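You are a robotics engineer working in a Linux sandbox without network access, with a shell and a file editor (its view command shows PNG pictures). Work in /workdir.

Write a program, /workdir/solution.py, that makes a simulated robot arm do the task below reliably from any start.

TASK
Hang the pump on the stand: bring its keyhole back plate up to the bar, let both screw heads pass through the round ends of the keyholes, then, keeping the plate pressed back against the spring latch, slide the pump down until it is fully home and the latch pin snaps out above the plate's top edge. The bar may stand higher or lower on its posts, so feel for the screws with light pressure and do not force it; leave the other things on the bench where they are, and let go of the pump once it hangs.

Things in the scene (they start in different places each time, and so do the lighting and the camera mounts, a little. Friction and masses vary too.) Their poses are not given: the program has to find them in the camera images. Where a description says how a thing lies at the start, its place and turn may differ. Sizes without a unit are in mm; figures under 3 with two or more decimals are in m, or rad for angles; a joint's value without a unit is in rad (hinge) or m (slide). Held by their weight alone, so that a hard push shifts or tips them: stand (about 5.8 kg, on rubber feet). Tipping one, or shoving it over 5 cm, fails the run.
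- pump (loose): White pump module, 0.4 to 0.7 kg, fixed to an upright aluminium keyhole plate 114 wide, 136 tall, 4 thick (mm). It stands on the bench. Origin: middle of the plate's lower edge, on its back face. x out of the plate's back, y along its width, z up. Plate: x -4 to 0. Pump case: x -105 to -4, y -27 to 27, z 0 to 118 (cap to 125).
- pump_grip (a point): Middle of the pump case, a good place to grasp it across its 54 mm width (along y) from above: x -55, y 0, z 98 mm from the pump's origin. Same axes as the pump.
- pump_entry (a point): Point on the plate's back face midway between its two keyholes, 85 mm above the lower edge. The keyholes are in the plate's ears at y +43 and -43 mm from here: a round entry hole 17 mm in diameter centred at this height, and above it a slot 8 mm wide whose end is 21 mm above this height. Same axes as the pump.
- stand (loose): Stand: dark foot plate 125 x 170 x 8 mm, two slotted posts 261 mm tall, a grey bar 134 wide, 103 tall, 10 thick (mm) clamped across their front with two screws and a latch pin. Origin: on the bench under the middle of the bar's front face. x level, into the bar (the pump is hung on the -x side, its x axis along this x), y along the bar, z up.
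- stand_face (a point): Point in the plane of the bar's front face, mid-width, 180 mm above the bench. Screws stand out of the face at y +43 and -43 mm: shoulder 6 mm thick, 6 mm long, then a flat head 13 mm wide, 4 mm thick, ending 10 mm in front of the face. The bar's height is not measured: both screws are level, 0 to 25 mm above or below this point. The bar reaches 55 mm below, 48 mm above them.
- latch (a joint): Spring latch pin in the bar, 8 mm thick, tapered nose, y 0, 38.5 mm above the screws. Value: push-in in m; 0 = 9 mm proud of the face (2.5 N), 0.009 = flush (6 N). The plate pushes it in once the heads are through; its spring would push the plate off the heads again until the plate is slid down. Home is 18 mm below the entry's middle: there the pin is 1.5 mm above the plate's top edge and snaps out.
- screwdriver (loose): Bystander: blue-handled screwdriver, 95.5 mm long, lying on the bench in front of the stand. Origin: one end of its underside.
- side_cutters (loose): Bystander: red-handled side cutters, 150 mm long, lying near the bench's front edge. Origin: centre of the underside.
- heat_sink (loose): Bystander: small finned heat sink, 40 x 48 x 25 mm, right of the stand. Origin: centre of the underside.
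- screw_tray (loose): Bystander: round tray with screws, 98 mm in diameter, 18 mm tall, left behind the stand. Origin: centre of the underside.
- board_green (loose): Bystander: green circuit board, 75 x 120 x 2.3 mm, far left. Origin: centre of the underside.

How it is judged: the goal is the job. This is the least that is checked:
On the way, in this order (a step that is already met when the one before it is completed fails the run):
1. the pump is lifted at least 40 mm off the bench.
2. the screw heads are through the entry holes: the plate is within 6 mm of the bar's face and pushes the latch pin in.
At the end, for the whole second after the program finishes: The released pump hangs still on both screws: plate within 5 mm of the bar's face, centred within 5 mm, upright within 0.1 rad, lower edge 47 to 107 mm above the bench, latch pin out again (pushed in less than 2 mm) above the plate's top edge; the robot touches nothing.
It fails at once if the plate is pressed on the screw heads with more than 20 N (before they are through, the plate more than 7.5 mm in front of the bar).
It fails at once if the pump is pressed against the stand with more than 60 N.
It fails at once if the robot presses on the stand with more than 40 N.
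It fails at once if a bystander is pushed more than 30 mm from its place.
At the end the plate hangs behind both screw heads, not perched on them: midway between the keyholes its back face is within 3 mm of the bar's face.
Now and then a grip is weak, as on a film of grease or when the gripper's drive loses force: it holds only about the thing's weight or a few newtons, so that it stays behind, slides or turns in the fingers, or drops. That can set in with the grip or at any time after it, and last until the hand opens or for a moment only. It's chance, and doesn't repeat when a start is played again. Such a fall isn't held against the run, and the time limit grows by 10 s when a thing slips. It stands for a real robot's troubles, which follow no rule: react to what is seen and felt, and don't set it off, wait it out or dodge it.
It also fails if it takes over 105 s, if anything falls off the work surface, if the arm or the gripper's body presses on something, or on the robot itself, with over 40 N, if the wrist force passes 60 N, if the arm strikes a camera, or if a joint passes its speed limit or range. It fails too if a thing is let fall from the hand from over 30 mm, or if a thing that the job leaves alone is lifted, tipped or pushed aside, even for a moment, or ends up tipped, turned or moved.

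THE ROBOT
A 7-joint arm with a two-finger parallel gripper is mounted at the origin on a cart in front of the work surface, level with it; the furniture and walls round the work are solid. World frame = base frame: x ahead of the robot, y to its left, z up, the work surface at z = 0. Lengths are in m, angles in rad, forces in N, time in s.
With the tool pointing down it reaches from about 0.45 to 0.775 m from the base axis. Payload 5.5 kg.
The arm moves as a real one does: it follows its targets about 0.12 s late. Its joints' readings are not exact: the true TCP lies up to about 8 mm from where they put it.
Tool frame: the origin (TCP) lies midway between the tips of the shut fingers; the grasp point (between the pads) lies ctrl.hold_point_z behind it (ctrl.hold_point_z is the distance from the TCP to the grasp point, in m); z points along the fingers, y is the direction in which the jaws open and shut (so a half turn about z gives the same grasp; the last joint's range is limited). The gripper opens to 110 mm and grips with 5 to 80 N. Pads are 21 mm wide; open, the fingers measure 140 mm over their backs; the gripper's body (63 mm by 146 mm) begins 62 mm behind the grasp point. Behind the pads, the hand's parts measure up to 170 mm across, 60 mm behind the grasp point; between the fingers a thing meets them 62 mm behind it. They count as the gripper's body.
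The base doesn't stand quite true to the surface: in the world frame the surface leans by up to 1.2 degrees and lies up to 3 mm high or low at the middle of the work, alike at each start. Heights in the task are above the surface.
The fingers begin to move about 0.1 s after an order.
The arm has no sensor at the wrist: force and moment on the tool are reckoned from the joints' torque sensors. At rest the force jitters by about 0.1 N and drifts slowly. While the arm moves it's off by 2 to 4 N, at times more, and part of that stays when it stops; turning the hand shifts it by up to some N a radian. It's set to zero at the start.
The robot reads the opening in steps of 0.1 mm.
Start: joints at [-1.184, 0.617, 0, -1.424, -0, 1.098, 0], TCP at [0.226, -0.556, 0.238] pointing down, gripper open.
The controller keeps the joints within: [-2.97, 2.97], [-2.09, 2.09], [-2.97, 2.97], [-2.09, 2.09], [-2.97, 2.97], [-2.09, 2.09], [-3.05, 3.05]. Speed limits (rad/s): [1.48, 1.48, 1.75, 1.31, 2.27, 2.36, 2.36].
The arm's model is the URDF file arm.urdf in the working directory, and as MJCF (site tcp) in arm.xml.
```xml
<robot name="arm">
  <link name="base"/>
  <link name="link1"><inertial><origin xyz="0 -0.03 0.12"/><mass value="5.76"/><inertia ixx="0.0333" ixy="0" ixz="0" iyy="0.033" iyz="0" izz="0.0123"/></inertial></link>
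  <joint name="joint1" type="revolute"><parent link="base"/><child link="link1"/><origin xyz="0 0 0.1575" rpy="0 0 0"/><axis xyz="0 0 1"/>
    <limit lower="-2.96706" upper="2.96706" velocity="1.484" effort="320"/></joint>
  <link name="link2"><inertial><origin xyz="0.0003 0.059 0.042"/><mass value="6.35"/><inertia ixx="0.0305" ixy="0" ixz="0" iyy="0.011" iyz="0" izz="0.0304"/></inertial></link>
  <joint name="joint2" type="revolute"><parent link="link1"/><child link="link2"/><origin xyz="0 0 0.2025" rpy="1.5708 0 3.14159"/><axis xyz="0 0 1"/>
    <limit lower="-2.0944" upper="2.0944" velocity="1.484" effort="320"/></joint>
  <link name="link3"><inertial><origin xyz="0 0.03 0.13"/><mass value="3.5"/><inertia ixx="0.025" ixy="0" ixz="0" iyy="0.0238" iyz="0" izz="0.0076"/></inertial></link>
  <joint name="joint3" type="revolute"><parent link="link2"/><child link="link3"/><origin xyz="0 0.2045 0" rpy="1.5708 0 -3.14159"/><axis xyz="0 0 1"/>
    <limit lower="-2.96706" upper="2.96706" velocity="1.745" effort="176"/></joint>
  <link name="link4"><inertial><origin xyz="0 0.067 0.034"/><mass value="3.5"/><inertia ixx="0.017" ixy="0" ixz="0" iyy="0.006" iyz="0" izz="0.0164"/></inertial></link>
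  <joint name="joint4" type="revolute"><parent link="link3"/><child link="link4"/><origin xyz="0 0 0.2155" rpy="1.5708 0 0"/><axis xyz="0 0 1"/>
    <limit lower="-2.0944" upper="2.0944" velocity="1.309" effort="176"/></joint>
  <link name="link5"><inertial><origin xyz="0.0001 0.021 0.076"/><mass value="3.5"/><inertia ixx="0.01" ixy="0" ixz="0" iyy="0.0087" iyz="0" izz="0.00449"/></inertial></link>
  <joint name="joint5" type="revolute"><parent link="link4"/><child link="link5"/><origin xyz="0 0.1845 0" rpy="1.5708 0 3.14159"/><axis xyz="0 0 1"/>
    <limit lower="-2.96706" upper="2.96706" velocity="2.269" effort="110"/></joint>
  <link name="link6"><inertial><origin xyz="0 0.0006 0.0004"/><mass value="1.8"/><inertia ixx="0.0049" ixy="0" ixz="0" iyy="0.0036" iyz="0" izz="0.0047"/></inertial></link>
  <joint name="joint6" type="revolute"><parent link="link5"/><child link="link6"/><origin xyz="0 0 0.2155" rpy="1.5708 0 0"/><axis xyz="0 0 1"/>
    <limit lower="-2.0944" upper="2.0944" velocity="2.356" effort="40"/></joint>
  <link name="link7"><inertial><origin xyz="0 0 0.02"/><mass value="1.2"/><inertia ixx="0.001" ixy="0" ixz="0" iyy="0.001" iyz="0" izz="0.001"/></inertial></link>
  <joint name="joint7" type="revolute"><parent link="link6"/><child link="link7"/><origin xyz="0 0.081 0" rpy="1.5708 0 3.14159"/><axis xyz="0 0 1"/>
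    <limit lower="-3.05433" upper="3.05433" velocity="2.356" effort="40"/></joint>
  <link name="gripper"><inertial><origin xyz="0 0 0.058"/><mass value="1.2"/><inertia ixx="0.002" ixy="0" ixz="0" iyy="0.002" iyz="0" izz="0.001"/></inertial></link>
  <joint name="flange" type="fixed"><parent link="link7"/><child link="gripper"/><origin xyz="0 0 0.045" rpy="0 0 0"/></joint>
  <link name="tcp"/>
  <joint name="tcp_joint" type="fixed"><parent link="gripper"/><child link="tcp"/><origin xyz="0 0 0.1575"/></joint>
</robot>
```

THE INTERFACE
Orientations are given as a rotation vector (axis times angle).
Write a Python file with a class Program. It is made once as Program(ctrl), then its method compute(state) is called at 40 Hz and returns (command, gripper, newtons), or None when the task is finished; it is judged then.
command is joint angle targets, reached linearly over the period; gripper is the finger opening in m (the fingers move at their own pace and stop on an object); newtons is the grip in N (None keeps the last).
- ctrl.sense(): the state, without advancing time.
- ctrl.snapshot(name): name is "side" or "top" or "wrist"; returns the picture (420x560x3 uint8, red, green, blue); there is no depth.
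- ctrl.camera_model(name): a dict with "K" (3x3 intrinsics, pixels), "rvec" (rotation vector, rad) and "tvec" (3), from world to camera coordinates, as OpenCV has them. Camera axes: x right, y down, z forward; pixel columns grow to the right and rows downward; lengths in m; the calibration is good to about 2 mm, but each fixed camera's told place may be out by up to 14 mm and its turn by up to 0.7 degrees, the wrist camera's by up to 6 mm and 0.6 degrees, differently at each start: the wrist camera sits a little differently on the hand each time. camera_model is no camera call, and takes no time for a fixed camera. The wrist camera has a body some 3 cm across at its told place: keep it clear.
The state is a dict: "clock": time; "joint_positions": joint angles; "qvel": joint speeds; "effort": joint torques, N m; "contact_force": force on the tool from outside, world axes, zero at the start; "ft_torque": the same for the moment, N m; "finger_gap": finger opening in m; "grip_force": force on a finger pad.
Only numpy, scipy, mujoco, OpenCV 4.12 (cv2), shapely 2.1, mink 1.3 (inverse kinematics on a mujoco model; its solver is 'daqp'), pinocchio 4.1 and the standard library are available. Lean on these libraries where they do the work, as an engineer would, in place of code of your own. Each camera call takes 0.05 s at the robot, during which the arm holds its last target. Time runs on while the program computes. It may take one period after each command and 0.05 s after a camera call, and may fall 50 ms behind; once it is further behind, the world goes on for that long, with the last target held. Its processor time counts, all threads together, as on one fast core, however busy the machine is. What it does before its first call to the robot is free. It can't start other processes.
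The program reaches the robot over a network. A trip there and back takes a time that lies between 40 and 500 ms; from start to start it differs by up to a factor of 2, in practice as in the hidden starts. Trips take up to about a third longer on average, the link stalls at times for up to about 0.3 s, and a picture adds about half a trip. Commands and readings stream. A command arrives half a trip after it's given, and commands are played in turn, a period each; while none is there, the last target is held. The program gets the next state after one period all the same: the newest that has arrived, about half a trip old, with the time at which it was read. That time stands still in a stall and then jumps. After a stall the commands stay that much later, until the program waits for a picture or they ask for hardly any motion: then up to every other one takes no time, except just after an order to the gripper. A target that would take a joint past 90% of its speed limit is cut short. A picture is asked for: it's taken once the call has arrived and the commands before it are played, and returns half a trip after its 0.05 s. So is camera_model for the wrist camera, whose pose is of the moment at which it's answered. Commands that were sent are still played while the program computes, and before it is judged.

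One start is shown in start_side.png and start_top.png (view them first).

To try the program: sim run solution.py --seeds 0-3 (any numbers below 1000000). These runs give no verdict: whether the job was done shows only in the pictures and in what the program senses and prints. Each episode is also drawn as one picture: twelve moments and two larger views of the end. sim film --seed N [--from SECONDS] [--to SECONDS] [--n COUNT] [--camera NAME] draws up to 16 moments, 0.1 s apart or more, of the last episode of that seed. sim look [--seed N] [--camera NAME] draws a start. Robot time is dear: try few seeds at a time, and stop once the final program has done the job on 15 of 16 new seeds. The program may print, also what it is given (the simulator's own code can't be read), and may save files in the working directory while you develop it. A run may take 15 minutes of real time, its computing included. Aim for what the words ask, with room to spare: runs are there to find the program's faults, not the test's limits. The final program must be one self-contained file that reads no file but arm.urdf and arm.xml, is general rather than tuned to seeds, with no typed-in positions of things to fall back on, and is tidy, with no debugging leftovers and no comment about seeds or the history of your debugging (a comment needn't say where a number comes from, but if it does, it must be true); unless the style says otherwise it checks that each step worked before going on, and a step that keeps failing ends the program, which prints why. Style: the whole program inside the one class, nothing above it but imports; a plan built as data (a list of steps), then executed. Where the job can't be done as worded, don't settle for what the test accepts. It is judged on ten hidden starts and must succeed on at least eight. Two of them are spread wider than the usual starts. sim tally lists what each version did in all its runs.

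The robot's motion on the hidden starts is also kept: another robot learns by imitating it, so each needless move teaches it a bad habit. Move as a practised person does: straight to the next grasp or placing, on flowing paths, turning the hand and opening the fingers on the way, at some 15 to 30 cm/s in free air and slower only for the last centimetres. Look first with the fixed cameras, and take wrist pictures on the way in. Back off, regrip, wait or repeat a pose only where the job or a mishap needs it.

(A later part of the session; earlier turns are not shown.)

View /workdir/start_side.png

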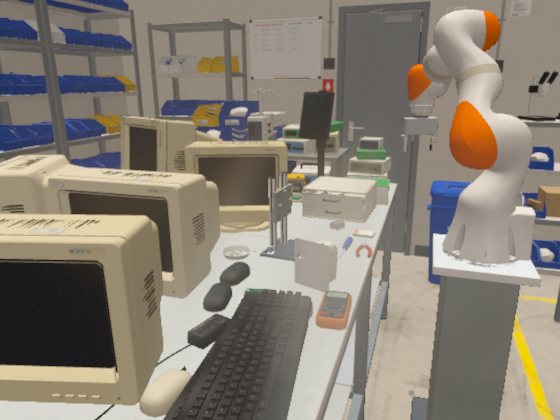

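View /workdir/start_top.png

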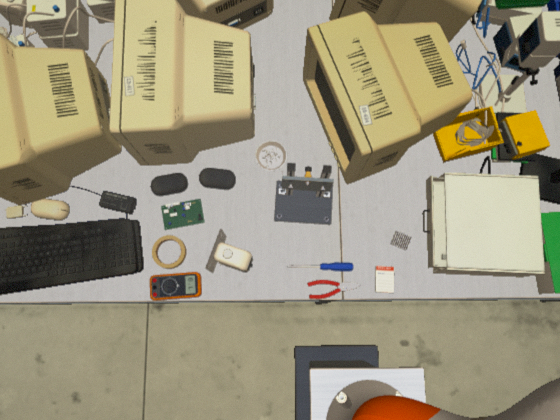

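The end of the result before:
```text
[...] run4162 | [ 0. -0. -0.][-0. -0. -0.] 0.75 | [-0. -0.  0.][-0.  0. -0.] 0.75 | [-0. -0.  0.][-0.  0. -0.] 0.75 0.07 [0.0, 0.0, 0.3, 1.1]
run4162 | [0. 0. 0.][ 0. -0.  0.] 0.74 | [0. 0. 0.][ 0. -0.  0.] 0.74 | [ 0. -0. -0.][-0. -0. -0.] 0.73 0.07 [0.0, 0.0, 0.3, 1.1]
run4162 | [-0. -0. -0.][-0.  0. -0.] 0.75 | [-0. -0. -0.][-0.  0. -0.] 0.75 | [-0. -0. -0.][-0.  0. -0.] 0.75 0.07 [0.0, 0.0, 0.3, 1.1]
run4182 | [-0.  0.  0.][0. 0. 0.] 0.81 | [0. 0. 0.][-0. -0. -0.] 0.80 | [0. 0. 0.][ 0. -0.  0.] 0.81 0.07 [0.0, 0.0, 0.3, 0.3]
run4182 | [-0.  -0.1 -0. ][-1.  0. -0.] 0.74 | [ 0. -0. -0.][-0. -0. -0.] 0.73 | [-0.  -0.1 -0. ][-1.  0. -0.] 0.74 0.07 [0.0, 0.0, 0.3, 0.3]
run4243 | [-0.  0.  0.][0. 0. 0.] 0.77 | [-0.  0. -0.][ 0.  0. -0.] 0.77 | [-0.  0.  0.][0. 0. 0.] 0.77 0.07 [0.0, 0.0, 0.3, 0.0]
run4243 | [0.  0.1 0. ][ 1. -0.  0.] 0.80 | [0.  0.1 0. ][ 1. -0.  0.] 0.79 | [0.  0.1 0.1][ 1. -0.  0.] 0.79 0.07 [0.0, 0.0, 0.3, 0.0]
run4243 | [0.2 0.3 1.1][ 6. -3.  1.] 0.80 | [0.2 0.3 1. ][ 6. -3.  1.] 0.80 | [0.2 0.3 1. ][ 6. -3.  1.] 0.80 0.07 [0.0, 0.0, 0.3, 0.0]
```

```bash
cd /workdir && wc solution.py && sed -n 1,330p solution.py
```

```bash
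cd /workdir && sed -n 331,700p solution.py
```

```bash
cd /workdir && sed -n 701,1200p solution.py; sim tally | tail -30
```

```text
  754  4559 41516 solution.py
import itertools
from collections import Counter, deque
from types import SimpleNamespace

import cv2
import mink
import mujoco
import numpy as np
from scipy.interpolate import BSpline, CubicSpline
from scipy.ndimage import gaussian_filter1d
from scipy.spatial.transform import Rotation


class Program:
    """Hangs the pump on the stand's two screws.

    Poses are 4x4 matrices. The bar frame has the stand's axes and lies on the bar's face,
    midway between the screws. Things are located by fitting outlines of their parts to the
    edges in a picture. Steps are generators that yield one command per period.
    """

    class Setback(Exception):
        """A step did not work; `resume` names the step to go on with, or None to give up."""

        def __init__(self, why, resume=None):
            super().__init__(why)
            self.resume = resume

    PERIOD = 0.025
    JOINT_SPEED = 0.7 * np.array([1.48, 1.48, 1.75, 1.31, 2.27, 2.36, 2.36])
    AIR_SPEED = 0.28
    TOUCH_SPEED = 0.015
    GRIP_FORCE = 70.0
    READY_GAP = 0.085
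    CASE_WIDTH = 0.054
    GRIP_POINT = (-0.045, 0.0, 0.098)   # towards the plate, whose weight draws the centre of mass forward
    ENTRY_HEIGHT = 0.085
    HOME_DROP = 0.018
    MID_RISE = 0.180
    TILT = 0.34                         # the hand leans back: its camera sees the bar and clears the posts
    STANDOFF = (-0.028, 0.0, 0.012)     # entry point in the bar frame, with plate and screws both in view
    PROBES = [(0, 0), (0, 0.0025), (0, -0.0025), (0.0025, 0), (-0.0025, 0), (0, 0.005), (0, -0.005)]
    ALL_ROUND = np.arange(30) * np.pi / 15
    MAX_SLIDE = 64                      # pixels

    def __init__(self, ctrl):
        self.ctrl = ctrl
        cv2.setNumThreads(1)
        self.build_arm()
        self.build_shapes()
        self.state = ctrl.sense()
        self.q = np.array(self.state["joint_positions"])
        self.gap = 0.11
        self.forces = deque([np.zeros(3)], maxlen=3)
        self.free_force = np.zeros(3)   # the force reading while nothing is touched
        self.mount = self.wrist_k = None
        self.bar = None
        self.pump = self.hung = None    # the pump's pose on the bench and on the bar
        self.held = None                # the pump's pose in the tool frame
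        self.rise = self.MID_RISE       # the screws' height above the bench
        self.tilt = self.TILT
        self.last_held_at = self.q
        self.weak_grip = False
        self.misses = 0
        self.plan = [
            # name, action, next step, tries
            ("survey", self.survey, "view stand", 2),
            ("view stand", self.view_stand, "view pump", 2),
            ("view pump", self.view_pump, "grasp", 3),
            ("grasp", self.grasp, "carry", 3),
            ("carry", self.carry, "align", 4),
            ("align", self.align, "enter", 4),
            ("enter", self.enter, "slide home", len(self.PROBES)),
            ("slide home", self.slide_home, "release", 3),
            ("release", self.release, None, 3),
            # reached only after a setback
            ("inspect", self.inspect, "release", 9),
            ("back off", self.back_off, "align", 3),
            ("regrip", self.regrip, "slide home", 2),
            ("set down", self.set_down, "view pump", 3),
            ("find pump", self.find_pump, "view pump", 1),
        ]
        self.commands = self.execute()

    def compute(self, state):
        self.state = state
        self.forces.append(np.array(state["contact_force"]))
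        if not self.slipping():
            self.last_held_at = np.array(state["joint_positions"])
        return next(self.commands, None)

    def execute(self):
        steps = {name: rest for name, *rest in self.plan}
        name, failures = self.plan[0][0], Counter()
        while name:
            action, following, tries = steps[name]
            try:
                yield from action()
            except self.Setback as setback:
                failures[name] += 1
                following = setback.resume if failures[name] < tries else None
                print(f"{name}: {setback}; " + (f"next: {following}" if following else "giving up"))
            name = following

    # ------------------------------------------------------------------ steps

    def survey(self):
        """Find the stand and the pump with the top camera."""
        wrist = self.ctrl.camera_model("wrist")
        self.wrist_k = np.array(wrist["K"])
        self.mount = np.linalg.inv(self.tool_pose(self.q)) @ self.camera_pose(wrist)
        top = self.ctrl.camera_model("top")
        view = self.make_view(self.ctrl.snapshot("top"), np.array(top["K"]), self.camera_pose(top))
        stand = next(self.search_bench(view, self.stand_shape, np.linspace(-0.7, 0.7, 8), self.rise))
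        pump = max(self.search_bench(view, self.pump_shape, self.ALL_ROUND, 0.0), key=lambda found: found.agreement)
        yield self.command()
        if stand.support < 0.35 or pump.agreement < 0.5:
            raise self.Setback("the top camera does not show both stand and pump", "survey")
        self.bar, self.pump = stand.pose, pump.pose

    def view_stand(self):
        """Measure the wrist camera's mount and the stand, on the way to the pump."""
        yield from self.travel([self.bar @ self.shift(-0.05, 0.0, 0.04) @ self.grip_offset(self.reachable_tilt())])
        view = yield from self.wrist_view()
        blockers, view.blockers = view.blockers, []
        pads = self.locate(view, self.pad_shape, [view.tool], 24, 0.004, 0.005)
        if pads.support > 0.6:
            self.mount = np.linalg.inv(pads.pose) @ view.camera
        view.camera, view.blockers = view.tool @ self.mount, blockers
        guesses = [self.turned(self.shift(0, 0, up) @ self.bar, yaw)
                   for yaw in (-0.06, -0.03, 0.0, 0.03, 0.06) for up in (-0.024, -0.012, 0.0, 0.012, 0.024)]
        _, guess = self.best_slide(view, self.stand_shape, guesses, 64)
        found = max((self.fit(view, self.stand_shape, guess, 0.02, 0.03, 0.02, rise=self.MID_RISE + up)
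                     for up in (-0.017, 0.0, 0.017)), key=lambda found: found.support)
        if found.support < 0.55:
            raise self.Setback("the wrist camera does not show the stand", "view stand")
        foot = self.foot()
        self.bar, self.rise = found.pose, found.rise
        self.pump = self.foot() @ np.linalg.inv(foot) @ self.pump   # the top camera's error is shared

    def view_pump(self):
        """Come in above the pump and measure it."""
        self.tilt = self.reachable_tilt(self.pump)
        hover = self.shift(0, 0, 0.085) @ self.pump @ self.grip_offset(self.tilt)
        self.gap = self.READY_GAP
        yield from self.travel([self.raised(hover, self.tool_pose(self.q)[2, 3]), hover])
        view = yield from self.wrist_view()
        guesses = [self.turned(self.pump, yaw) for yaw in np.linspace(-0.15, 0.15, 7)]
        found = self.locate_pump(view, guesses, 56, (0.01, 0.01, 0.004), 0.02)
        if found.agreement < 0.48:
            raise self.Setback("the pump is not where it was expected", "find pump")
        self.pump = found.pose

    def grasp(self):
        goal = self.pump @ self.grip_offset(self.tilt)
        yield from self.travel([self.shift(0, 0, 0.05) @ goal, goal], 0.16)
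        yield from self.close_hand("view pump")

    def carry(self):
        """Lift the pump, turn it beside the stand and bring it in front of the screws."""
        if (yield from self.travel(self.route() + [self.presenting(self.STANDOFF)], 0.24, self.slipping)):
            yield from self.check_hold("the pump has dropped")
            raise self.Setback("the pump is slipping out", "set down")

    def align(self):
        """Measure plate and screws in one picture, so that the errors of arm and camera cancel."""
        view = yield from self.wrist_view()
        yield from self.check_hold("the pump has dropped")
        pump = self.locate_held(view)
        if pump.agreement < 0.5:
            raise self.Setback("the pump is not seen in the fingers as it should be", "set down")
        believed, self.held = self.entry(self.q), np.linalg.inv(view.tool) @ pump.pose
        if np.linalg.norm(self.entry(self.q) - believed) > 0.0015:
            self.misses = 0
        if self.weak_grip or not self.sits_well():
            raise self.Setback("the pump has moved in the fingers", "set down")
        view.blockers += self.boxes(self.pump_shape, pump.pose)
        stand = self.locate(view, self.stand_shape, [self.bar], 24, 0.003, 0.005, 0.001)
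        if stand.support < 0.45:
            raise self.Setback("the bar is not clearly seen", "back off")
        self.bar, self.rise = stand.pose, stand.rise

    def enter(self):
        """Feel for the screws, pass over their heads and press the plate on the bar."""
        y, z = self.PROBES[self.misses % len(self.PROBES)]
        self.free_force = self.force()
        yield from self.travel([self.presenting((-0.022, y, z)), self.presenting((-0.0135, y, z))], 0.04, rest=False)
        if (yield from self.press(0, -0.006, lead=0.0016, limit=6.0, free_until=-0.0115)):
            self.misses += 1
            raise self.Setback("the plate meets the screw heads", "back off")
        felt = ((yield from self.press(0, 0.0, lead=0.003, limit=9.0))
                or (yield from self.press(0, 0.003, lead=0.0012, limit=7.5)))
        if not felt or self.entry(self.q)[0] < -0.001:
            self.misses += felt
            self.weak_grip = not felt
            raise self.Setback("the bar is not felt where it was seen", "inspect")

    def slide_home(self):
        """Slide the pump down, still pressed against the latch, until the screws stop it."""
        home = self.PROBES[self.misses % len(self.PROBES)][1] - self.HOME_DROP
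        jammed = yield from self.press(2, min(self.entry(self.q)[2], home + 0.0015), lead=0.0014, limit=10.0)
        if jammed or not (yield from self.press(2, home - 0.004, lead=0.0006, limit=7.0)):
            self.weak_grip = not jammed
            raise self.Setback("the slots' ends are not felt where they should be", "inspect")

    def release(self):
        """Let go, draw back and look whether the pump hangs latched."""
        yield from self.open_hand()
        yield from self.travel([self.tool_pose(self.q) @ self.shift(0, 0, -0.06)], 0.16)
        view = yield from self.wrist_view()
        where = self.locate_on_bar(view)
        if where is None:
            self.pump = self.foot() @ self.shift(-0.02, 0, 0)
            raise self.Setback("the pump is not on the bar", "find pump")
        if not self.latched(view, where):
            raise self.Setback("the latch has not snapped out", "regrip")
        print("the pump hangs on both screws, latched")

    # ------------------------------------------------------------------ recovery steps

    def inspect(self):
        """See whether the pump hangs on the screws; if it does, the hand may let go and look again."""
        view = yield from self.wrist_view()
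        where = self.locate_on_bar(view)
        if where is None or where[2] > -0.006:
            yield from self.check_hold("the pump has dropped")
            raise self.Setback("the pump is not hooked on", "back off")

    def back_off(self):
        """Take the plate off the heads the way it went on."""
        x, _, z = self.entry(self.q)
        yield from self.press(2, max(z, 0.0), lead=0.0014, limit=12.0)
        if (yield from self.press(0, min(x, -0.013), lead=0.002, limit=12.0)):
            raise self.Setback("the plate is caught on the screws", "inspect")
        yield from self.travel([self.presenting((-0.024, 0, 0)), self.presenting(self.STANDOFF)], 0.05)

    def regrip(self):
        """Take a fresh hold of the pump where it hangs on the screws."""
        yield from self.travel([self.hung @ self.grip_offset(self.tilt)], 0.08)
        yield from self.close_hand("release")
        self.free_force = self.force()

    def set_down(self):
        """Stand the pump where it was picked up, and let go of it."""
        above = self.shift(0, 0, 0.05) @ self.pump @ self.grip_offset(self.tilt)
        way = self.route()[::-1] if abs(self.entry(self.q)[1]) < 0.02 else [self.raised(above, self.tool_pose(self.q)[2, 3])]
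        yield from self.travel(way + [above], 0.2, self.empty)
        view = yield from self.wrist_view()
        yield from self.check_hold("the pump has dropped")
        self.free_force = self.force()
        found, room = self.locate_held(view), 0.05
        if found.agreement > 0.5:
            corners = np.vstack([part.points for part in self.pump_shape])
            clearance = self.apply(np.linalg.inv(self.pump) @ found.pose, corners)[:, 2].min()
            room = min(clearance, 0.006)
            yield from self.travel([self.shift(0, 0, room - clearance) @ above], 0.08)
        yield from self.press(2, self.entry(self.q)[2] - room - 0.008, lead=0.0012, limit=4.0)
        yield from self.open_hand()

    def find_pump(self):
        """Rise, and look round the place where the pump was lost."""
        yield from self.open_hand()
        lookout = self.shift(0, 0, 0.2) @ self.pump @ self.grip_offset(self.TILT / 2)
        yield from self.travel([self.raised(self.tool_pose(self.q), lookout[2, 3]), lookout], 0.2)
        view = yield from self.wrist_view()
        half = self.make_view(cv2.pyrDown(view.image), view.k * [[0.5], [0.5], [1]], view.camera, view.blockers)
        guesses = [self.pump @ self.shift(x - 0.055, y, 0, (0, 0, yaw)) @ self.shift(0.055, 0, 0)
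                   for x, y in itertools.product((-0.08, 0.0, 0.08), repeat=2) for yaw in self.ALL_ROUND]
        found = max((self.locate(view, self.pump_shape, [pose], 8, 0.01, 0.08)
                     for pose in self.scan(half, self.pump_shape, guesses, 32)), key=lambda found: found.agreement)
        if found.agreement < 0.45:
            raise self.Setback("no upright pump is in sight")
        self.pump = found.pose

    # ------------------------------------------------------------------ hand

    def close_hand(self, fallback):
        self.gap = 0.0
        firm = yield from self.hold(1.5, lambda: self.state["grip_force"] > 0.6 * self.GRIP_FORCE)
        if not firm or abs(self.state["finger_gap"] - self.CASE_WIDTH) > 0.004:
            yield from self.open_hand()
            raise self.Setback("the fingers have no firm hold of the case", fallback)
        self.held, self.weak_grip = np.linalg.inv(self.grip_offset(self.tilt)), False

    def open_hand(self):
        self.gap = self.READY_GAP
        if not (yield from self.hold(2.5, lambda: self.state["finger_gap"] > self.CASE_WIDTH + 0.008)):
            raise self.Setback("the fingers do not open")

    def slipping(self):
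        return self.state["finger_gap"] < self.CASE_WIDTH - 0.005

    def empty(self):
        return self.state["finger_gap"] < 0.015

    def sits_well(self):
        """Whether the pump lies near enough to the intended grip to be hung as it is."""
        grip = self.shift(*self.GRIP_POINT)
        moved = np.linalg.inv(grip) @ self.grip_offset(self.tilt) @ self.held @ grip
        return (np.linalg.norm(moved[:3, 3]) < 0.008 and Rotation.from_matrix(moved[:3, :3]).magnitude() < 0.1
                and self.reachable(self.presenting((-0.0135, 0, 0))))

    def check_hold(self, why):
        """Go on if something is between the fingers; otherwise note where the pump was lost."""
        if not self.slipping():
            return
        pose = np.linalg.inv(self.foot()) @ self.tool_pose(self.last_held_at) @ self.held
        if (yield from self.hold(0.5, self.empty)):
            if pose[2, 3] < 0.06:
                raise self.Setback("the pump stayed behind", "view pump")
            self.pump = self.foot() @ self.shift(*pose[:2, 3], 0, (0, 0, np.arctan2(pose[1, 0], pose[0, 0])))
            raise self.Setback(why, "find pump")

    # ------------------------------------------------------------------ task geometry

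    def foot(self):
        return self.bar @ self.shift(0, 0, -self.rise)

    def grip_offset(self, tilt):
        """The tool's pose in the pump's frame, with the wrist camera on the plate's side."""
        return self.shift(*self.GRIP_POINT, (0.0, np.pi - tilt, 0.0)) @ self.shift(0, 0, self.ctrl.hold_point_z)

    def presenting(self, point):
        """The tool pose that puts the held pump's entry point at a point of the bar frame."""
        return self.bar @ self.shift(*point) @ self.shift(0, 0, -self.ENTRY_HEIGHT) @ np.linalg.inv(self.held)

    def entry(self, q):
        """The held pump's entry point in the bar frame, at joint angles q."""
        return (np.linalg.inv(self.bar) @ self.tool_pose(q) @ self.held @ (0, 0, self.ENTRY_HEIGHT, 1))[:3]
```

```text
    def route(self):
        """Corners of the way from the pump's place on the bench to the front of the bar."""
        start = self.pump @ self.grip_offset(self.tilt)
        x, y, _ = self.apply(np.linalg.inv(self.bar) @ self.pump, np.array(self.GRIP_POINT))
        if abs(y) < 0.1:
            lifted = self.shift(0, 0, np.clip(self.rise - 0.16, 0.003, 0.03)) @ start    # stays below the screws
            return [lifted, self.shift(*min(0.0, -0.09 - x) * self.bar[:3, 0]) @ lifted, self.presenting((-0.05, 0, 0))]
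        beside = np.copysign(max(0.75 * abs(y), 0.17), y)
        return [self.shift(0, 0, 0.11) @ start, self.presenting((-0.06, beside, 0.012)),
                self.presenting((-0.045, 0.25 * beside, 0.012))]

    def reachable_tilt(self, *pump_poses):
        """The largest lean of the hand that leaves the elbow room in front of the bar and at the given poses."""
        pump_poses += (self.bar @ self.shift(-0.03, 0, -self.ENTRY_HEIGHT),)
        for tilt in np.linspace(self.TILT, 0.16, 7):
            if all(self.reachable(pose @ self.grip_offset(tilt)) for pose in pump_poses):
                break
        return tilt

    def reachable(self, pose):
        return self.posture_for(self.coordinates(pose))[3] > self.model.jnt_range[3, 0] + 0.005

    def raised(self, pose, height):
        return self.shift(0, 0, max(0.0, height - pose[2, 3])) @ pose

    @staticmethod
    def shift(x, y, z, turn=(0.0, 0.0, 0.0)):
        pose = np.eye(4)
        pose[:3, :3] = cv2.Rodrigues(np.array(turn, float))[0]
        pose[:3, 3] = x, y, z
        return pose

    def turned(self, pose, yaw):
        return pose @ self.shift(0, 0, 0, (0, 0, yaw))

    @staticmethod
    def apply(pose, points):
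        return points @ pose[:3, :3].T + pose[:3, 3]

    # ------------------------------------------------------------------ motion

    def build_arm(self):
        self.model = mujoco.MjModel.from_xml_path("arm.xml")
        self.model.jnt_range[:] += (0.025, -0.025)
        self.arm = mink.Configuration(self.model)
        self.tool_task = mink.FrameTask("tcp", "site", position_cost=1.0, orientation_cost=0.2)
        self.elbow_task = mink.PostureTask(self.model, cost=[0, 0, 2e-3, 0, 0, 0, 0])
        self.limits = [mink.ConfigurationLimit(self.model)]

    def tool_pose(self, q):
        self.arm.update(np.array(q))
        return self.arm.get_transform_frame_to_world("tcp", "site").as_matrix()

    def solve(self, pose, seed, elbow, rounds=3):
        """Inverse kinematics from `seed`, with joint 3 drawn towards `elbow`."""
        self.arm.update(seed)
        self.tool_task.set_target(mink.SE3.from_matrix(pose))
        self.elbow_task.set_target(np.full(7, elbow))
        for _ in range(rounds):
            step = mink.solve_ik(self.arm, [self.tool_task, self.elbow_task], 1.0, "daqp",
                                 damping=1e-7, limits=self.limits)
            size = np.abs(step).max()
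            self.arm.integrate_inplace(step, 0.3 / max(size, 0.3))
            if size < 1e-4:
                break
        return self.arm.q.copy()

    @staticmethod
    def coordinates(pose, heading_near=None):
        """Position, heading, lean and roll of a tool pose.

        The heading is unwrapped towards the one given, or else so that the last joint can reach it.
        """
        heading, lean, roll = Rotation.from_matrix(pose[:3, :3] * (-1, 1, -1)).as_euler("ZYX")
        near = np.arctan2(pose[1, 3], pose[0, 3]) if heading_near is None else heading_near
        return np.r_[pose[:3, 3], near + (heading - near + np.pi) % (2 * np.pi) - np.pi, lean, roll]

    def pose_at(self, coordinates):
        pose = self.shift(*coordinates[:3])
        pose[:3, :3] = Rotation.from_euler("ZYX", coordinates[3:]).as_matrix() * (-1, 1, -1)
        return pose

    def posture_for(self, coordinates):
        bearing = np.arctan2(coordinates[1], coordinates[0])
        seed = np.array([bearing, 0.7, 0.0, -1.6, 0.0, 0.9, np.clip(bearing - coordinates[3], -3.0, 3.0)])
        return self.solve(self.pose_at(coordinates), seed, 0.0, 20)

    def travel(self, poses, speed=AIR_SPEED, until=None, rest=True):
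        """Move along a smooth curve to the last pose, rounding off the corners at the others.

        Returns True if `until` cut the move short.
        """
        corners = [self.coordinates(self.tool_pose(self.q), self.q[0] - self.q[6])]
        for pose in poses:
            corner = self.coordinates(pose, corners[-1][3])
            corners.append(corner if abs(corner[3] - corners[-1][3]) < 0.2 else self.coordinates(pose))
        degree = min(2, len(poses))
        knots = np.pad(np.linspace(0, 1, len(corners) - degree + 1), degree, mode="edge")
        path = BSpline(knots, np.array(corners), degree)(np.linspace(0, 1, 25))
        turn = np.cumsum(np.abs(np.diff(path[:, 3])))
        swivel = (self.posture_for(path[-1])[2] - self.q[2]) / turn[-1] if turn[-1] > 0.3 else 0.0
        joints = [self.q]
        for point, elbow in zip(path[1:], self.q[2] + swivel * turn):
            joints.append(self.solve(self.pose_at(point), joints[-1], elbow))
        spans = np.maximum(np.linalg.norm(np.diff(path[:, :3], axis=0), axis=1) / speed,
                           (np.abs(np.diff(joints, axis=0)) / self.JOINT_SPEED).max(axis=1))
        times = np.r_[0.0, np.cumsum(spans + 1e-4)]
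        steady = np.pad(np.r_[np.arange(0, times[-1], self.PERIOD), times[-1]], 11, mode="edge")
        targets = gaussian_filter1d(CubicSpline(times, joints)(steady), 4.0, axis=0, mode="nearest", radius=11)
        for index in range(1, len(targets) - (0 if rest else 8)):
            self.q = targets[index]
            yield self.command()
            if until and until():
                for ahead in (0.9, 1.7, 2.4, 3.0, 3.5, 3.8, 4.0):
                    self.q = np.array([np.interp(index + ahead, np.arange(len(targets)), joint) for joint in targets.T])
                    yield self.command()
                return True
        return False

    def press(self, axis, goal, lead, limit, free_until=None):
        """Move the entry point along an axis of the bar frame; return True if `limit` newtons resist.

        The target never runs more than `lead` ahead of the place the arm last reported, which
        bounds the force however late the readings come. Short of `free_until`, where nothing
        can be touched yet, the force reading's offset is tracked.
        """
        start, origin = self.tool_pose(self.q), self.entry(self.q)[axis]
        sign, length, gone = np.sign(goal - origin), abs(goal - origin), 0.0
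        direction = sign * self.bar[:3, axis]
        for _ in range(round(25.0 / self.PERIOD)):
            if gone >= length:
                return False
            if self.empty():
                yield from self.check_hold("the pump has dropped")
            if (self.free_force - self.force()) @ direction > limit:
                return True
            reported = self.entry(self.state["joint_positions"])[axis]
            if free_until is not None and reported < free_until:
                self.free_force = self.free_force + 0.2 * (self.force() - self.free_force)
            room = sign * (reported - origin) + lead - gone
            gone = min(length, gone + np.clip(0.3 * room, 0.0, self.TOUCH_SPEED * self.PERIOD))
            self.q = self.solve(self.shift(*direction * gone) @ start, self.q, self.q[2])
            yield self.command()
        raise self.Setback("the arm does not follow its targets")

    def force(self):
        return np.mean(self.forces, axis=0)

    def hold(self, seconds, until=None):
        for _ in range(round(seconds / self.PERIOD)):
            yield self.command()
            if until and until():
                return True
        return False

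    def command(self):
        return self.q, self.gap, self.GRIP_FORCE

    # ------------------------------------------------------------------ shapes

    def build_shapes(self):
        """Describe each thing as convex parts, in mm.

        A part's contrast is 1 if it is brighter than what lies round it, -1 if darker and 0 if
        that varies. Grounded parts of the stand are measured from the bench, not from the screws.
        """
        quarter = np.linspace(0, np.pi / 2, 5)
        octant = np.array([(np.cos(e) * np.cos(a), np.cos(e) * np.sin(a), np.sin(e))
                           for e in quarter for a in quarter])

        def box(xs, ys, zs, radius=0.0):
            middle, half = np.mean([xs, ys, zs], axis=1), np.ptp([xs, ys, zs], axis=1) / 2
            return np.vstack([middle + np.array(side) * (half - radius + octant * radius)
                              for side in itertools.product((-1, 1), repeat=3)])

        def rings(axis, centre, *sections):
            angles = np.arange(20) * np.pi / 10
            circle = np.c_[np.cos(angles), np.sin(angles)]
            return np.vstack([np.insert(centre + radius * circle, axis, at, axis=1) for at, radius in sections])

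        def part(name, points, contrast, weight=1.0, grounded=False):
            points = np.unique(np.round(points, 3), axis=0) / 1000
            return SimpleNamespace(name=name, points=points, contrast=contrast, weight=weight, grounded=grounded,
                                   low=points.min(axis=0) - 3e-4, high=points.max(axis=0) + 3e-4)

        case = [box((-91.4 - 10.3 * np.cos(a), -4), (-27.1, 27.1), (0, 105 + 10.3 * np.sin(a)), 12.8)
                for a in quarter[::2]]
        self.pump_shape = [
            part("plate", box((-4, 0), (-57, 57), (0, 136), np.array([0.0, 5.5, 5.5])), -1),
            part("case", np.vstack(case), 0, 0.15),
            part("cap", rings(2, (-40.7, 0), (123, 12.3), (123.5, 12.3)), 0, 0.05),
        ]
        self.case_shape = [SimpleNamespace(**{**vars(each), "weight": 1.0}) for each in self.pump_shape[1:]]
        self.white_spots = np.array([(x, y, 0.115) for x in (-0.02, -0.04, -0.065, -0.08) for y in (-0.008, 0.008)])
        self.stand_shape = [
            part("bar", box((0, 10), (-67, 67), (-54.5, 48), 2.0), -1),
            part("crease", box((0, 0), (-64, 64), (47.2, 47.2)), 0, 0.1),
            part("pin", rings(0, (0, 38.5), (0, 4), (-5, 4), (-9, 1.5)), 1, 0.2),
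            part("foot", box((-70.2, 55), (-85, 85), (0, 7)), -1, grounded=True),
        ]
        for side in (-1, 1):
            self.stand_shape += [
                part("head", rings(0, (43 * side, 0), (-6, 6.3), (-9, 6.3), (-10, 5)), 1, 0.05),
                part("shoulder", rings(0, (43 * side, 0), (0, 3), (-6, 3)), 1, 0.5),
                part("post", box((10, 30), (45 * side - 10, 45 * side + 10), (259, 261)), -1, 0.5, True),
            ]
        self.pad_shape = [part("pad", box((-10.5, 10.5), (55.2 * side, 58 * side), (-27.2, -0.6)), -1)
                          for side in (-1, 1)]

    @staticmethod
    def boxes(shape, pose):
        return [(np.linalg.inv(pose), part.low, part.high) for part in shape]

    # ------------------------------------------------------------------ vision

    def camera_pose(self, model):
        return np.linalg.inv(self.shift(*np.ravel(model["tvec"]), np.ravel(model["rvec"])))

    def make_view(self, image, k, camera, blockers=(), tool=None):
        grey = cv2.GaussianBlur(image.astype(np.float32).mean(axis=2), (0, 0), 0.6)
        soft = cv2.GaussianBlur(grey, (0, 0), 1.0)
        slope = np.dstack([cv2.Sobel(soft, -1, 1, 0), cv2.Sobel(soft, -1, 0, 1)]) / 8
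        slope /= np.linalg.norm(slope, axis=2, keepdims=True) + 3.0
        slope = np.pad(slope, [(self.MAX_SLIDE,) * 2] * 2 + [(0, 0)])
        light = np.pad(np.clip(3 * soft / np.percentile(soft, 80) - 1.6, 0.1, 1.0), self.MAX_SLIDE, mode="edge")
        return SimpleNamespace(image=image, grey=grey, slope=slope, light=light, k=k, camera=camera,
                               blockers=list(blockers), tool=tool)

    def wrist_view(self):
        """Take a wrist picture once the arm has caught up; the hand's own parts block the view."""
        yield from self.hold(0.15)
        image = self.ctrl.snapshot("wrist")
        self.state = self.ctrl.sense()
        tool = self.tool_pose(self.state["joint_positions"])
        inner = self.state["finger_gap"] / 2
        hand = [((-0.033, -0.09, -0.13), (0.033, 0.09, -0.087)),
                ((-0.013, inner - 0.002, -0.075), (0.013, inner + 0.018, 0.002)),
                ((-0.013, -inner - 0.018, -0.075), (0.013, 0.002 - inner, 0.002))]
        blockers = [(np.linalg.inv(tool), np.array(low), np.array(high)) for low, high in hand]
        return self.make_view(image, self.wrist_k, tool @ self.mount, blockers, tool)

    @staticmethod
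    def project(view, points):
        local = (points - view.camera[:3, 3]) @ view.camera[:3, :3]
        depth = np.maximum(local[:, 2], 0.01)
        return local[:, :2] / depth[:, None] * np.diag(view.k)[:2] + view.k[:2, 2], depth

    def outline(self, view, shape, pose, rise, spacing):
        """Sample the visible outline of a shape: world points, pixels, outward normals, part numbers."""
        frames = [pose @ self.shift(0, 0, -rise) if part.grounded else pose for part in shape]
        samples = []
        for number, (part, frame) in enumerate(zip(shape, frames)):
            points = self.apply(frame, part.points)
            pixels, depth = self.project(view, points)
            hull = cv2.convexHull(pixels.astype(np.float32), returnPoints=False)[:, 0]
            after = np.roll(hull, -1)
            sides = pixels[after] - pixels[hull]
            lengths = np.hypot(*sides.T) + 1e-9
            along = np.r_[0.0, np.cumsum(lengths)]
            at = np.arange(spacing / 2, min(along[-1], 3000), spacing)
            side = np.searchsorted(along, at) - 1
            a, b, t = hull[side], after[side], (at - along[side]) / lengths[side]
            t = t * depth[a] / (t * depth[a] + (1 - t) * depth[b])
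            samples.append(np.c_[points[a] + (points[b] - points[a]) * t[:, None],
                                 sides[side, ::-1] * (1, -1) / lengths[side, None], np.full(len(at), number)])
        samples = np.vstack(samples)
        points, numbers = samples[:, :3], samples[:, 5].astype(int)
        pixels, _ = self.project(view, points)
        seen = np.all((pixels > 4) & (pixels < np.array(view.grey.shape[::-1]) - 5), axis=1)
        eye = view.camera[:3, 3]
        for number, (part, frame) in enumerate(zip(shape, frames)):
            if part.name not in ("crease", "foot"):
                seen &= (numbers == number) | ~self.behind(eye, points, np.linalg.inv(frame), part.low, part.high)
        for blocker in view.blockers:
            seen &= ~self.behind(eye, points, *blocker)
        return points[seen], pixels[seen], samples[seen, 3:5], numbers[seen]

    def behind(self, eye, points, to_box, low, high):
        """Which of the points a box hides from the eye."""
        eye = self.apply(to_box, eye)
        rays = self.apply(to_box, points) - eye + 1e-12
        first, second = (low - eye) / rays, (high - eye) / rays
        near, far = np.minimum(first, second).max(axis=1), np.maximum(first, second).min(axis=1)
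        return (near < far) & (far > 0) & (near < 1 - 0.004 / np.linalg.norm(rays, axis=1))

    def slide(self, view, shape, pose, reach, spacing=8):
        """Shift a pose sideways by up to `reach` pixels to where its outline meets most edges."""
        points, pixels, normals, numbers = self.outline(view, shape, pose, self.rise, spacing)
        if len(points) < 12:
            return 0.0, pose

        def around(layer, spots):
            windows = np.lib.stride_tricks.sliding_window_view(layer, (2 * reach + 1,) * 2, (0, 1))[..., ::2, ::2]
            columns, rows = np.round(spots).astype(int).T + self.MAX_SLIDE - reach
            return windows[rows.clip(0, len(windows) - 1), columns.clip(0, windows.shape[1] - 1)]

        outward = np.einsum("nk,nkij->nij", normals.astype(np.float32), around(view.slope, pixels))
        contrast = np.array([part.contrast for part in shape], np.float32)[numbers, None, None]
        score = (outward * np.where(contrast == 0, outward, -contrast * np.abs(outward))).sum(axis=0)
        if shape is self.pump_shape:
            score *= around(view.light, self.project(view, self.apply(pose, self.white_spots))[0]).min(axis=0)
        row, column = np.unravel_index(score.argmax(), score.shape)
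        centre = points.mean(axis=0)
        pixel = self.project(view, centre[None])[0][0] + (2 * column - reach, 2 * row - reach)
        return score.max(), self.shift(*(self.at_height(view, pixel, centre[2]) - centre)) @ pose

    @staticmethod
    def at_height(view, pixel, height):
        ray = view.camera[:3, :3] @ np.linalg.solve(view.k, np.r_[pixel, 1.0])
        return view.camera[:3, 3] + ray * (height - view.camera[2, 3]) / ray[2]

    @staticmethod
    def edges(view, pixels, normals, contrast, reach):
        """The offset along each normal of the likeliest edge within reach, and whether there is one."""
        steps = np.arange(-reach - 1, reach + 1.01, 0.5)
        grid = (pixels[:, None] + normals[:, None] * steps[:, None]).astype(np.float32)
        profile = cv2.remap(view.grey, grid[..., 0], grid[..., 1], cv2.INTER_CUBIC, borderMode=cv2.BORDER_REPLICATE)
        fall = profile[:, :-2] - profile[:, 2:]
        fall = np.where(contrast[:, None] == 0, np.abs(fall), fall * contrast[:, None])
        before, middle, after, steps = fall[:, :-2], fall[:, 1:-1], fall[:, 2:], steps[2:-2]
        peaks = (middle > before) & (middle >= after) & (middle > 2.5)
        merit = peaks * np.minimum(middle, 15.0) * np.exp(-0.5 * (steps / reach) ** 2)
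        best = np.arange(len(merit)), merit.argmax(axis=1)
        bend = np.minimum(before[best] - 2 * middle[best] + after[best], -1e-6)
        return steps[best[1]] + 0.25 * (before[best] - after[best]) / bend, peaks[best]

    def fit(self, view, shape, pose, place_doubt, lean_doubt, rise_doubt=1e-5, rise=None, reaches=(7, 5, 3, 2, 1.5)):
        """Refine a pose against the picture's edges, within the given doubts about the guess."""
        stiffness = 1 / np.r_[np.ones(3) * place_doubt, lean_doubt, lean_doubt, 0.1, rise_doubt] ** 2
        contrast, weight, grounded = np.array([(p.contrast, p.weight, p.grounded) for p in shape]).T
        rise, moved = rise or self.rise, np.zeros(7)
        pivot = np.mean([shape[0].low, shape[0].high], axis=0)
        for reach in reaches:
            points, pixels, normals, numbers = self.outline(view, shape, pose, rise, 3)
            if len(points) < 12:
                return SimpleNamespace(pose=pose, rise=rise, support=0.0, agreement=0.0, parts={})
            offsets, found = self.edges(view, pixels, normals, contrast[numbers], reach)
            depth = self.project(view, points)[1]
            across = np.c_[normals * np.diag(view.k)[:2], -((pixels - view.k[:2, 2]) * normals).sum(axis=1)]
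            pull = across @ view.camera[:3, :3].T / depth[:, None]
            centre = self.apply(pose, pivot)
            jacobian = np.c_[pull, np.cross(points - centre, pull), -grounded[numbers] * (pull @ pose[:3, 2])]
            step = np.zeros(7)
            for scale in (0.5 * reach, 0.3 * reach, 0.2 * reach, 0.2 * reach):
                trust = found * weight[numbers] / (1 + ((offsets - jacobian @ step) / scale) ** 2) / (3 * scale) ** 2
                step = np.linalg.solve(jacobian.T * trust @ jacobian + np.diag(stiffness),
                                       jacobian.T * trust @ offsets - stiffness * moved)
            moved += step
            pose = self.shift(*(centre + step[:3]), step[3:6]) @ self.shift(*-centre) @ pose
            rise += step[6]
        matched = found & (np.abs(offsets - jacobian @ step) < 1.0)
        parts = {shape[n].name: matched[numbers == n].mean() for n in np.unique(numbers)}
        return SimpleNamespace(pose=pose, rise=rise, parts=parts, support=np.average(matched, weights=weight[numbers]),
                               agreement=sum(parts.values()) / len(shape))

    def best_slide(self, view, shape, guesses, reach, spacing=8):
        return max((self.slide(view, shape, guess, reach, spacing) for guess in guesses), key=lambda match: match[0])

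    def locate(self, view, shape, guesses, reach, *doubts):
        """Fit a shape, starting from the guess that matches best within `reach` pixels."""
        return self.fit(view, shape, self.best_slide(view, shape, guesses, reach)[1], *doubts)

    def locate_pump(self, view, guesses, reach, *doubts):
        """Like locate, but from several distances, since few edges tell how far away the pump is."""
        pose = self.best_slide(view, self.pump_shape, guesses, reach)[1]
        ray = view.camera[:3, 3] - self.apply(pose, np.array([-0.01, 0.0, 0.13]))
        fits = [self.fit(view, self.pump_shape, self.shift(*ray * nearer / np.linalg.norm(ray)) @ pose, *doubts)
                for nearer in (-0.005, 0.0, 0.005)]
        best = max(fits, key=lambda found: found.support + found.agreement)
        return self.fit(view, self.pump_shape, best.pose, *doubts)
```

```text

    def scan(self, view, shape, guesses, reach):
        """The best matches round many rough guesses, best first, no more than two from one spot."""
        rivals = []
        for _, pose in sorted((self.slide(view, shape, guess, reach, 6) for guess in guesses), key=lambda match: -match[0]):
            if len(rivals) < 10 and sum(np.linalg.norm(pose[:2, 3] - other[:2, 3]) < 0.06 for other in rivals) < 2:
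                rivals.append(pose)
        matches = [self.best_slide(view, shape, [self.turned(pose, yaw) for yaw in (-0.08, 0.0, 0.08)], 8, 3)
                   for pose in rivals]
        return [pose for _, pose in sorted(matches, key=lambda match: -match[0])]

    def search_bench(self, view, shape, yaws, height):
        """Fits of an upright thing anywhere in the arm's reach, from the top picture; best match first."""
        guesses = [self.shift(0.6 * np.cos(bearing), 0.6 * np.sin(bearing), height, (0, 0, yaw))
                   for bearing in np.linspace(-0.9, 0.9, 7) for yaw in yaws]
        return (self.fit(view, shape, pose, (0.01, 0.01, 0.002), 0.002, reaches=(3, 2, 1.5))
                for pose in self.scan(view, shape, guesses, 56))

    def locate_held(self, view):
        """Fit the pump in the fingers, allowing for a slide or a turn between the pads."""
        pose = view.tool @ self.held
        found = self.locate_pump(view, [pose], 12, 0.004, 0.03)
        if found.agreement > 0.65:
            return found
        grip = self.shift(*self.GRIP_POINT)
        guesses = [pose @ grip @ self.shift(0, 0, -down, (0, pitch, 0)) @ np.linalg.inv(grip)
                   for down in np.arange(0, 0.03, 0.005) for pitch in np.linspace(-0.28, 0.42, 11)]
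        matches = sorted((self.slide(view, self.pump_shape, guess, 32) for guess in guesses), key=lambda match: -match[0])
        return max([found] + [self.fit(view, self.pump_shape, guess, 0.005, 0.05) for _, guess in matches[:4]],
                   key=lambda found: found.agreement)

    def locate_on_bar(self, view):
        """The entry point in the bar frame if the pump is seen upright at the bar, else None.

        The plate hardly shows against the bar, so only the white case is fitted.
        """
        stand = self.locate(view, [part for part in self.stand_shape if part.name in ("bar", "crease", "post")],
                            [self.bar], 8, 0.002, 0.002)
        guesses = [stand.pose @ self.shift(-0.001, 0, -self.ENTRY_HEIGHT - drop) for drop in np.linspace(0, self.HOME_DROP, 4)]
        found = max((self.locate(view, self.case_shape, [guess], 10, 0.003, 0.002) for guess in guesses),
                    key=lambda found: found.agreement)
        where = self.apply(np.linalg.inv(stand.pose) @ found.pose, np.array([0, 0, self.ENTRY_HEIGHT]))
        if found.agreement < 0.55 or abs(where[1]) > 0.005 or where[0] < -0.006:
            return None
        self.bar = stand.pose
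        self.hung = self.bar @ self.shift(-0.0015, 0, np.clip(where[2], -self.HOME_DROP, 0) - self.ENTRY_HEIGHT)
        return where

    def latched(self, view, where):
        """Whether the plate is home and the bright pin stands out over its top edge."""
        spots = np.array([[(x, y, 0.0425) for x in (-0.002, -0.003, -0.004)] for y in (0.0, -0.014, 0.014)])
        pixels = self.project(view, self.apply(self.bar, spots.reshape(-1, 3)))[0].astype(np.float32)
        pin, left, right = cv2.remap(view.grey, pixels.reshape(3, 3, 2), None, cv2.INTER_LINEAR).mean(axis=1)
        return where[2] < 0.006 - self.HOME_DROP and pin > 1.25 * min(left, right)
versions 1-9: 20 runs
version 10, i1.py: 1 runs, on seeds 17; peak wrist force 10 N, highest fall 0 mm, largest shift of a thing to be left alone 0 mm
version 11, i2.py: 1 runs, on seeds 18; peak wrist force 11 N, highest fall 0 mm, largest shift of a thing to be left alone 0 mm
version 12, i3.py: 1 runs, on seeds 19; peak wrist force 12 N, highest fall 0 mm, largest shift of a thing to be left alone 0 mm
version 13, i4.py: 1 runs, on seeds 20; peak wrist force 7 N, highest fall 79 mm, largest shift of a thing to be left alone 47 mm
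version 14, i1.py: 1 runs, on seeds 21; peak wrist force 24 N, highest fall 48 mm, largest shift of a thing to be left alone 0 mm
version 15, i2.py: 1 runs, on seeds 22; peak wrist force 8 N, highest fall 46 mm, largest shift of a thing to be left alone 0 mm
version 16, i3.py: 1 runs, on seeds 23; peak wrist force 11 N, highest fall 2 mm, largest shift of a thing to be left alone 0 mm
version 17, i4.py: 1 runs, on seeds 24; peak wrist force 11 N, highest fall 3 mm, largest shift of a thing to be left alone 0 mm
version 18, i2.py: 1 runs, on seeds 22; peak wrist force 8 N, highest fall 48 mm, largest shift of a thing to be left alone 0 mm
version 19, i3.py: 1 runs, on seeds 23; peak wrist force 22 N, highest fall 0 mm, largest shift of a thing to be left alone 0 mm
version 20, i4.py: 1 runs, on seeds 24; peak wrist force 37 N, highest fall 3 mm, largest shift of a thing to be left alone 0 mm
version 21, i2.py: 1 runs, on seeds 22; peak wrist force 38 N, highest fall 51 mm, largest shift of a thing to be left alone 0 mm
The program as it stands hasn't run.
```

```bash
cd /workdir && python - <<'E'
s=open('solution.py').read()
def rep(a,b):
    global s
    assert s.count(a)==1,a
    s=s.replace(a,b)
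rep('''        way = self.route()[::-1] if abs(self.entry(self.q)[1]) < 0.02 else [self.raised(above, self.tool_pose(self.q)[2, 3])]
''','''        at_bar = abs(self.entry(self.q)[1]) < 0.02
        way = self.route()[::-1] if at_bar else [self.raised(above, self.tool_pose(self.q)[2, 3])]
''')
rep('''        for _, pose in sorted((self.slide(view, shape, guess, reach, 6) for guess in guesses), key=lambda match: -match[0]):
''','''        for pose in self.ranked(self.slide(view, shape, guess, reach, 6) for guess in guesses):
''')
rep('''        matches = [self.best_slide(view, shape, [self.turned(pose, yaw) for yaw in (-0.08, 0.0, 0.08)], 8, 3)
                   for pose in rivals]
        return [pose for _, pose in sorted(matches, key=lambda match: -match[0])]
''','''        return self.ranked(self.best_slide(view, shape, [self.turned(pose, yaw) for yaw in (-0.08, 0.0, 0.08)], 8, 3)
                           for pose in rivals)
''')
rep('''        matches = sorted((self.slide(view, self.pump_shape, guess, 32) for guess in guesses), key=lambda match: -match[0])
        return max([found] + [self.fit(view, self.pump_shape, guess, 0.005, 0.05) for _, guess in matches[:4]],
''','''        likeliest = self.ranked(self.slide(view, self.pump_shape, guess, 32) for guess in guesses)[:4]
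        return max([found] + [self.fit(view, self.pump_shape, guess, 0.005, 0.05) for guess in likeliest],
''')
rep('''    def locate(self, view, shape, guesses, reach, *doubts):
''','''    @staticmethod
    def ranked(matches):
        return [pose for _, pose in sorted(matches, key=lambda match: -match[0])]

    def locate(self, view, shape, guesses, reach, *doubts):
''')
rep('''        guesses = [stand.pose @ self.shift(-0.001, 0, -self.ENTRY_HEIGHT - drop) for drop in np.linspace(0, self.HOME_DROP, 4)]
''','''        guesses = [stand.pose @ self.shift(-0.001, 0, -self.ENTRY_HEIGHT - drop)
                   for drop in np.linspace(0, self.HOME_DROP, 4)]
''')
open('solution.py','w').write(s)
E
awk 'length>120{print FILENAME": "FNR": "length}' solution.py; python -c "import ast;ast.parse(open('solution.py').read())"; time sim run solution.py --seeds 200-203
```

```text
seed 200: ran (24.94 s, 1.38 s of it while the program computed)
  peaks (forces smoothed over 0.04 s; joint_speed as a share of its limit): {'wrist_N': 28.97, 'joint_speed': 0.7}
  printed:
    the pump hangs on both screws, latched
seed 201: ran (25.37 s, 1.36 s of it while the program computed)
  peaks (forces smoothed over 0.04 s; joint_speed as a share of its limit): {'wrist_N': 28.86, 'joint_speed': 0.7}
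  printed:
    the pump hangs on both screws, latched
seed 202: ran (22.7 s, 1.35 s of it while the program computed)
  peaks (forces smoothed over 0.04 s; joint_speed as a share of its limit): {'wrist_N': 24.79, 'joint_speed': 0.49}
  printed:
    the pump hangs on both screws, latched
seed 203: ran (23.67 s, 1.33 s of it while the program computed)
  peaks (forces smoothed over 0.04 s; joint_speed as a share of its limit): {'wrist_N': 11.4, 'joint_speed': 0.7}
  printed:
    the pump hangs on both screws, latched
seed 200 drawn, picture: /workdir/pics/film_36_200.png
seed 201 drawn, picture: /workdir/pics/film_36_201.png
seed 202 drawn, picture: /workdir/pics/film_36_202.png
seed 203 drawn, picture: /workdir/pics/film_36_203.png
4 run

real	1m0.563s
user	0m0.044s
sys	0m0.004s
```

View /workdir/pics/film_36_203.png

View /workdir/pics/film_36_200.png

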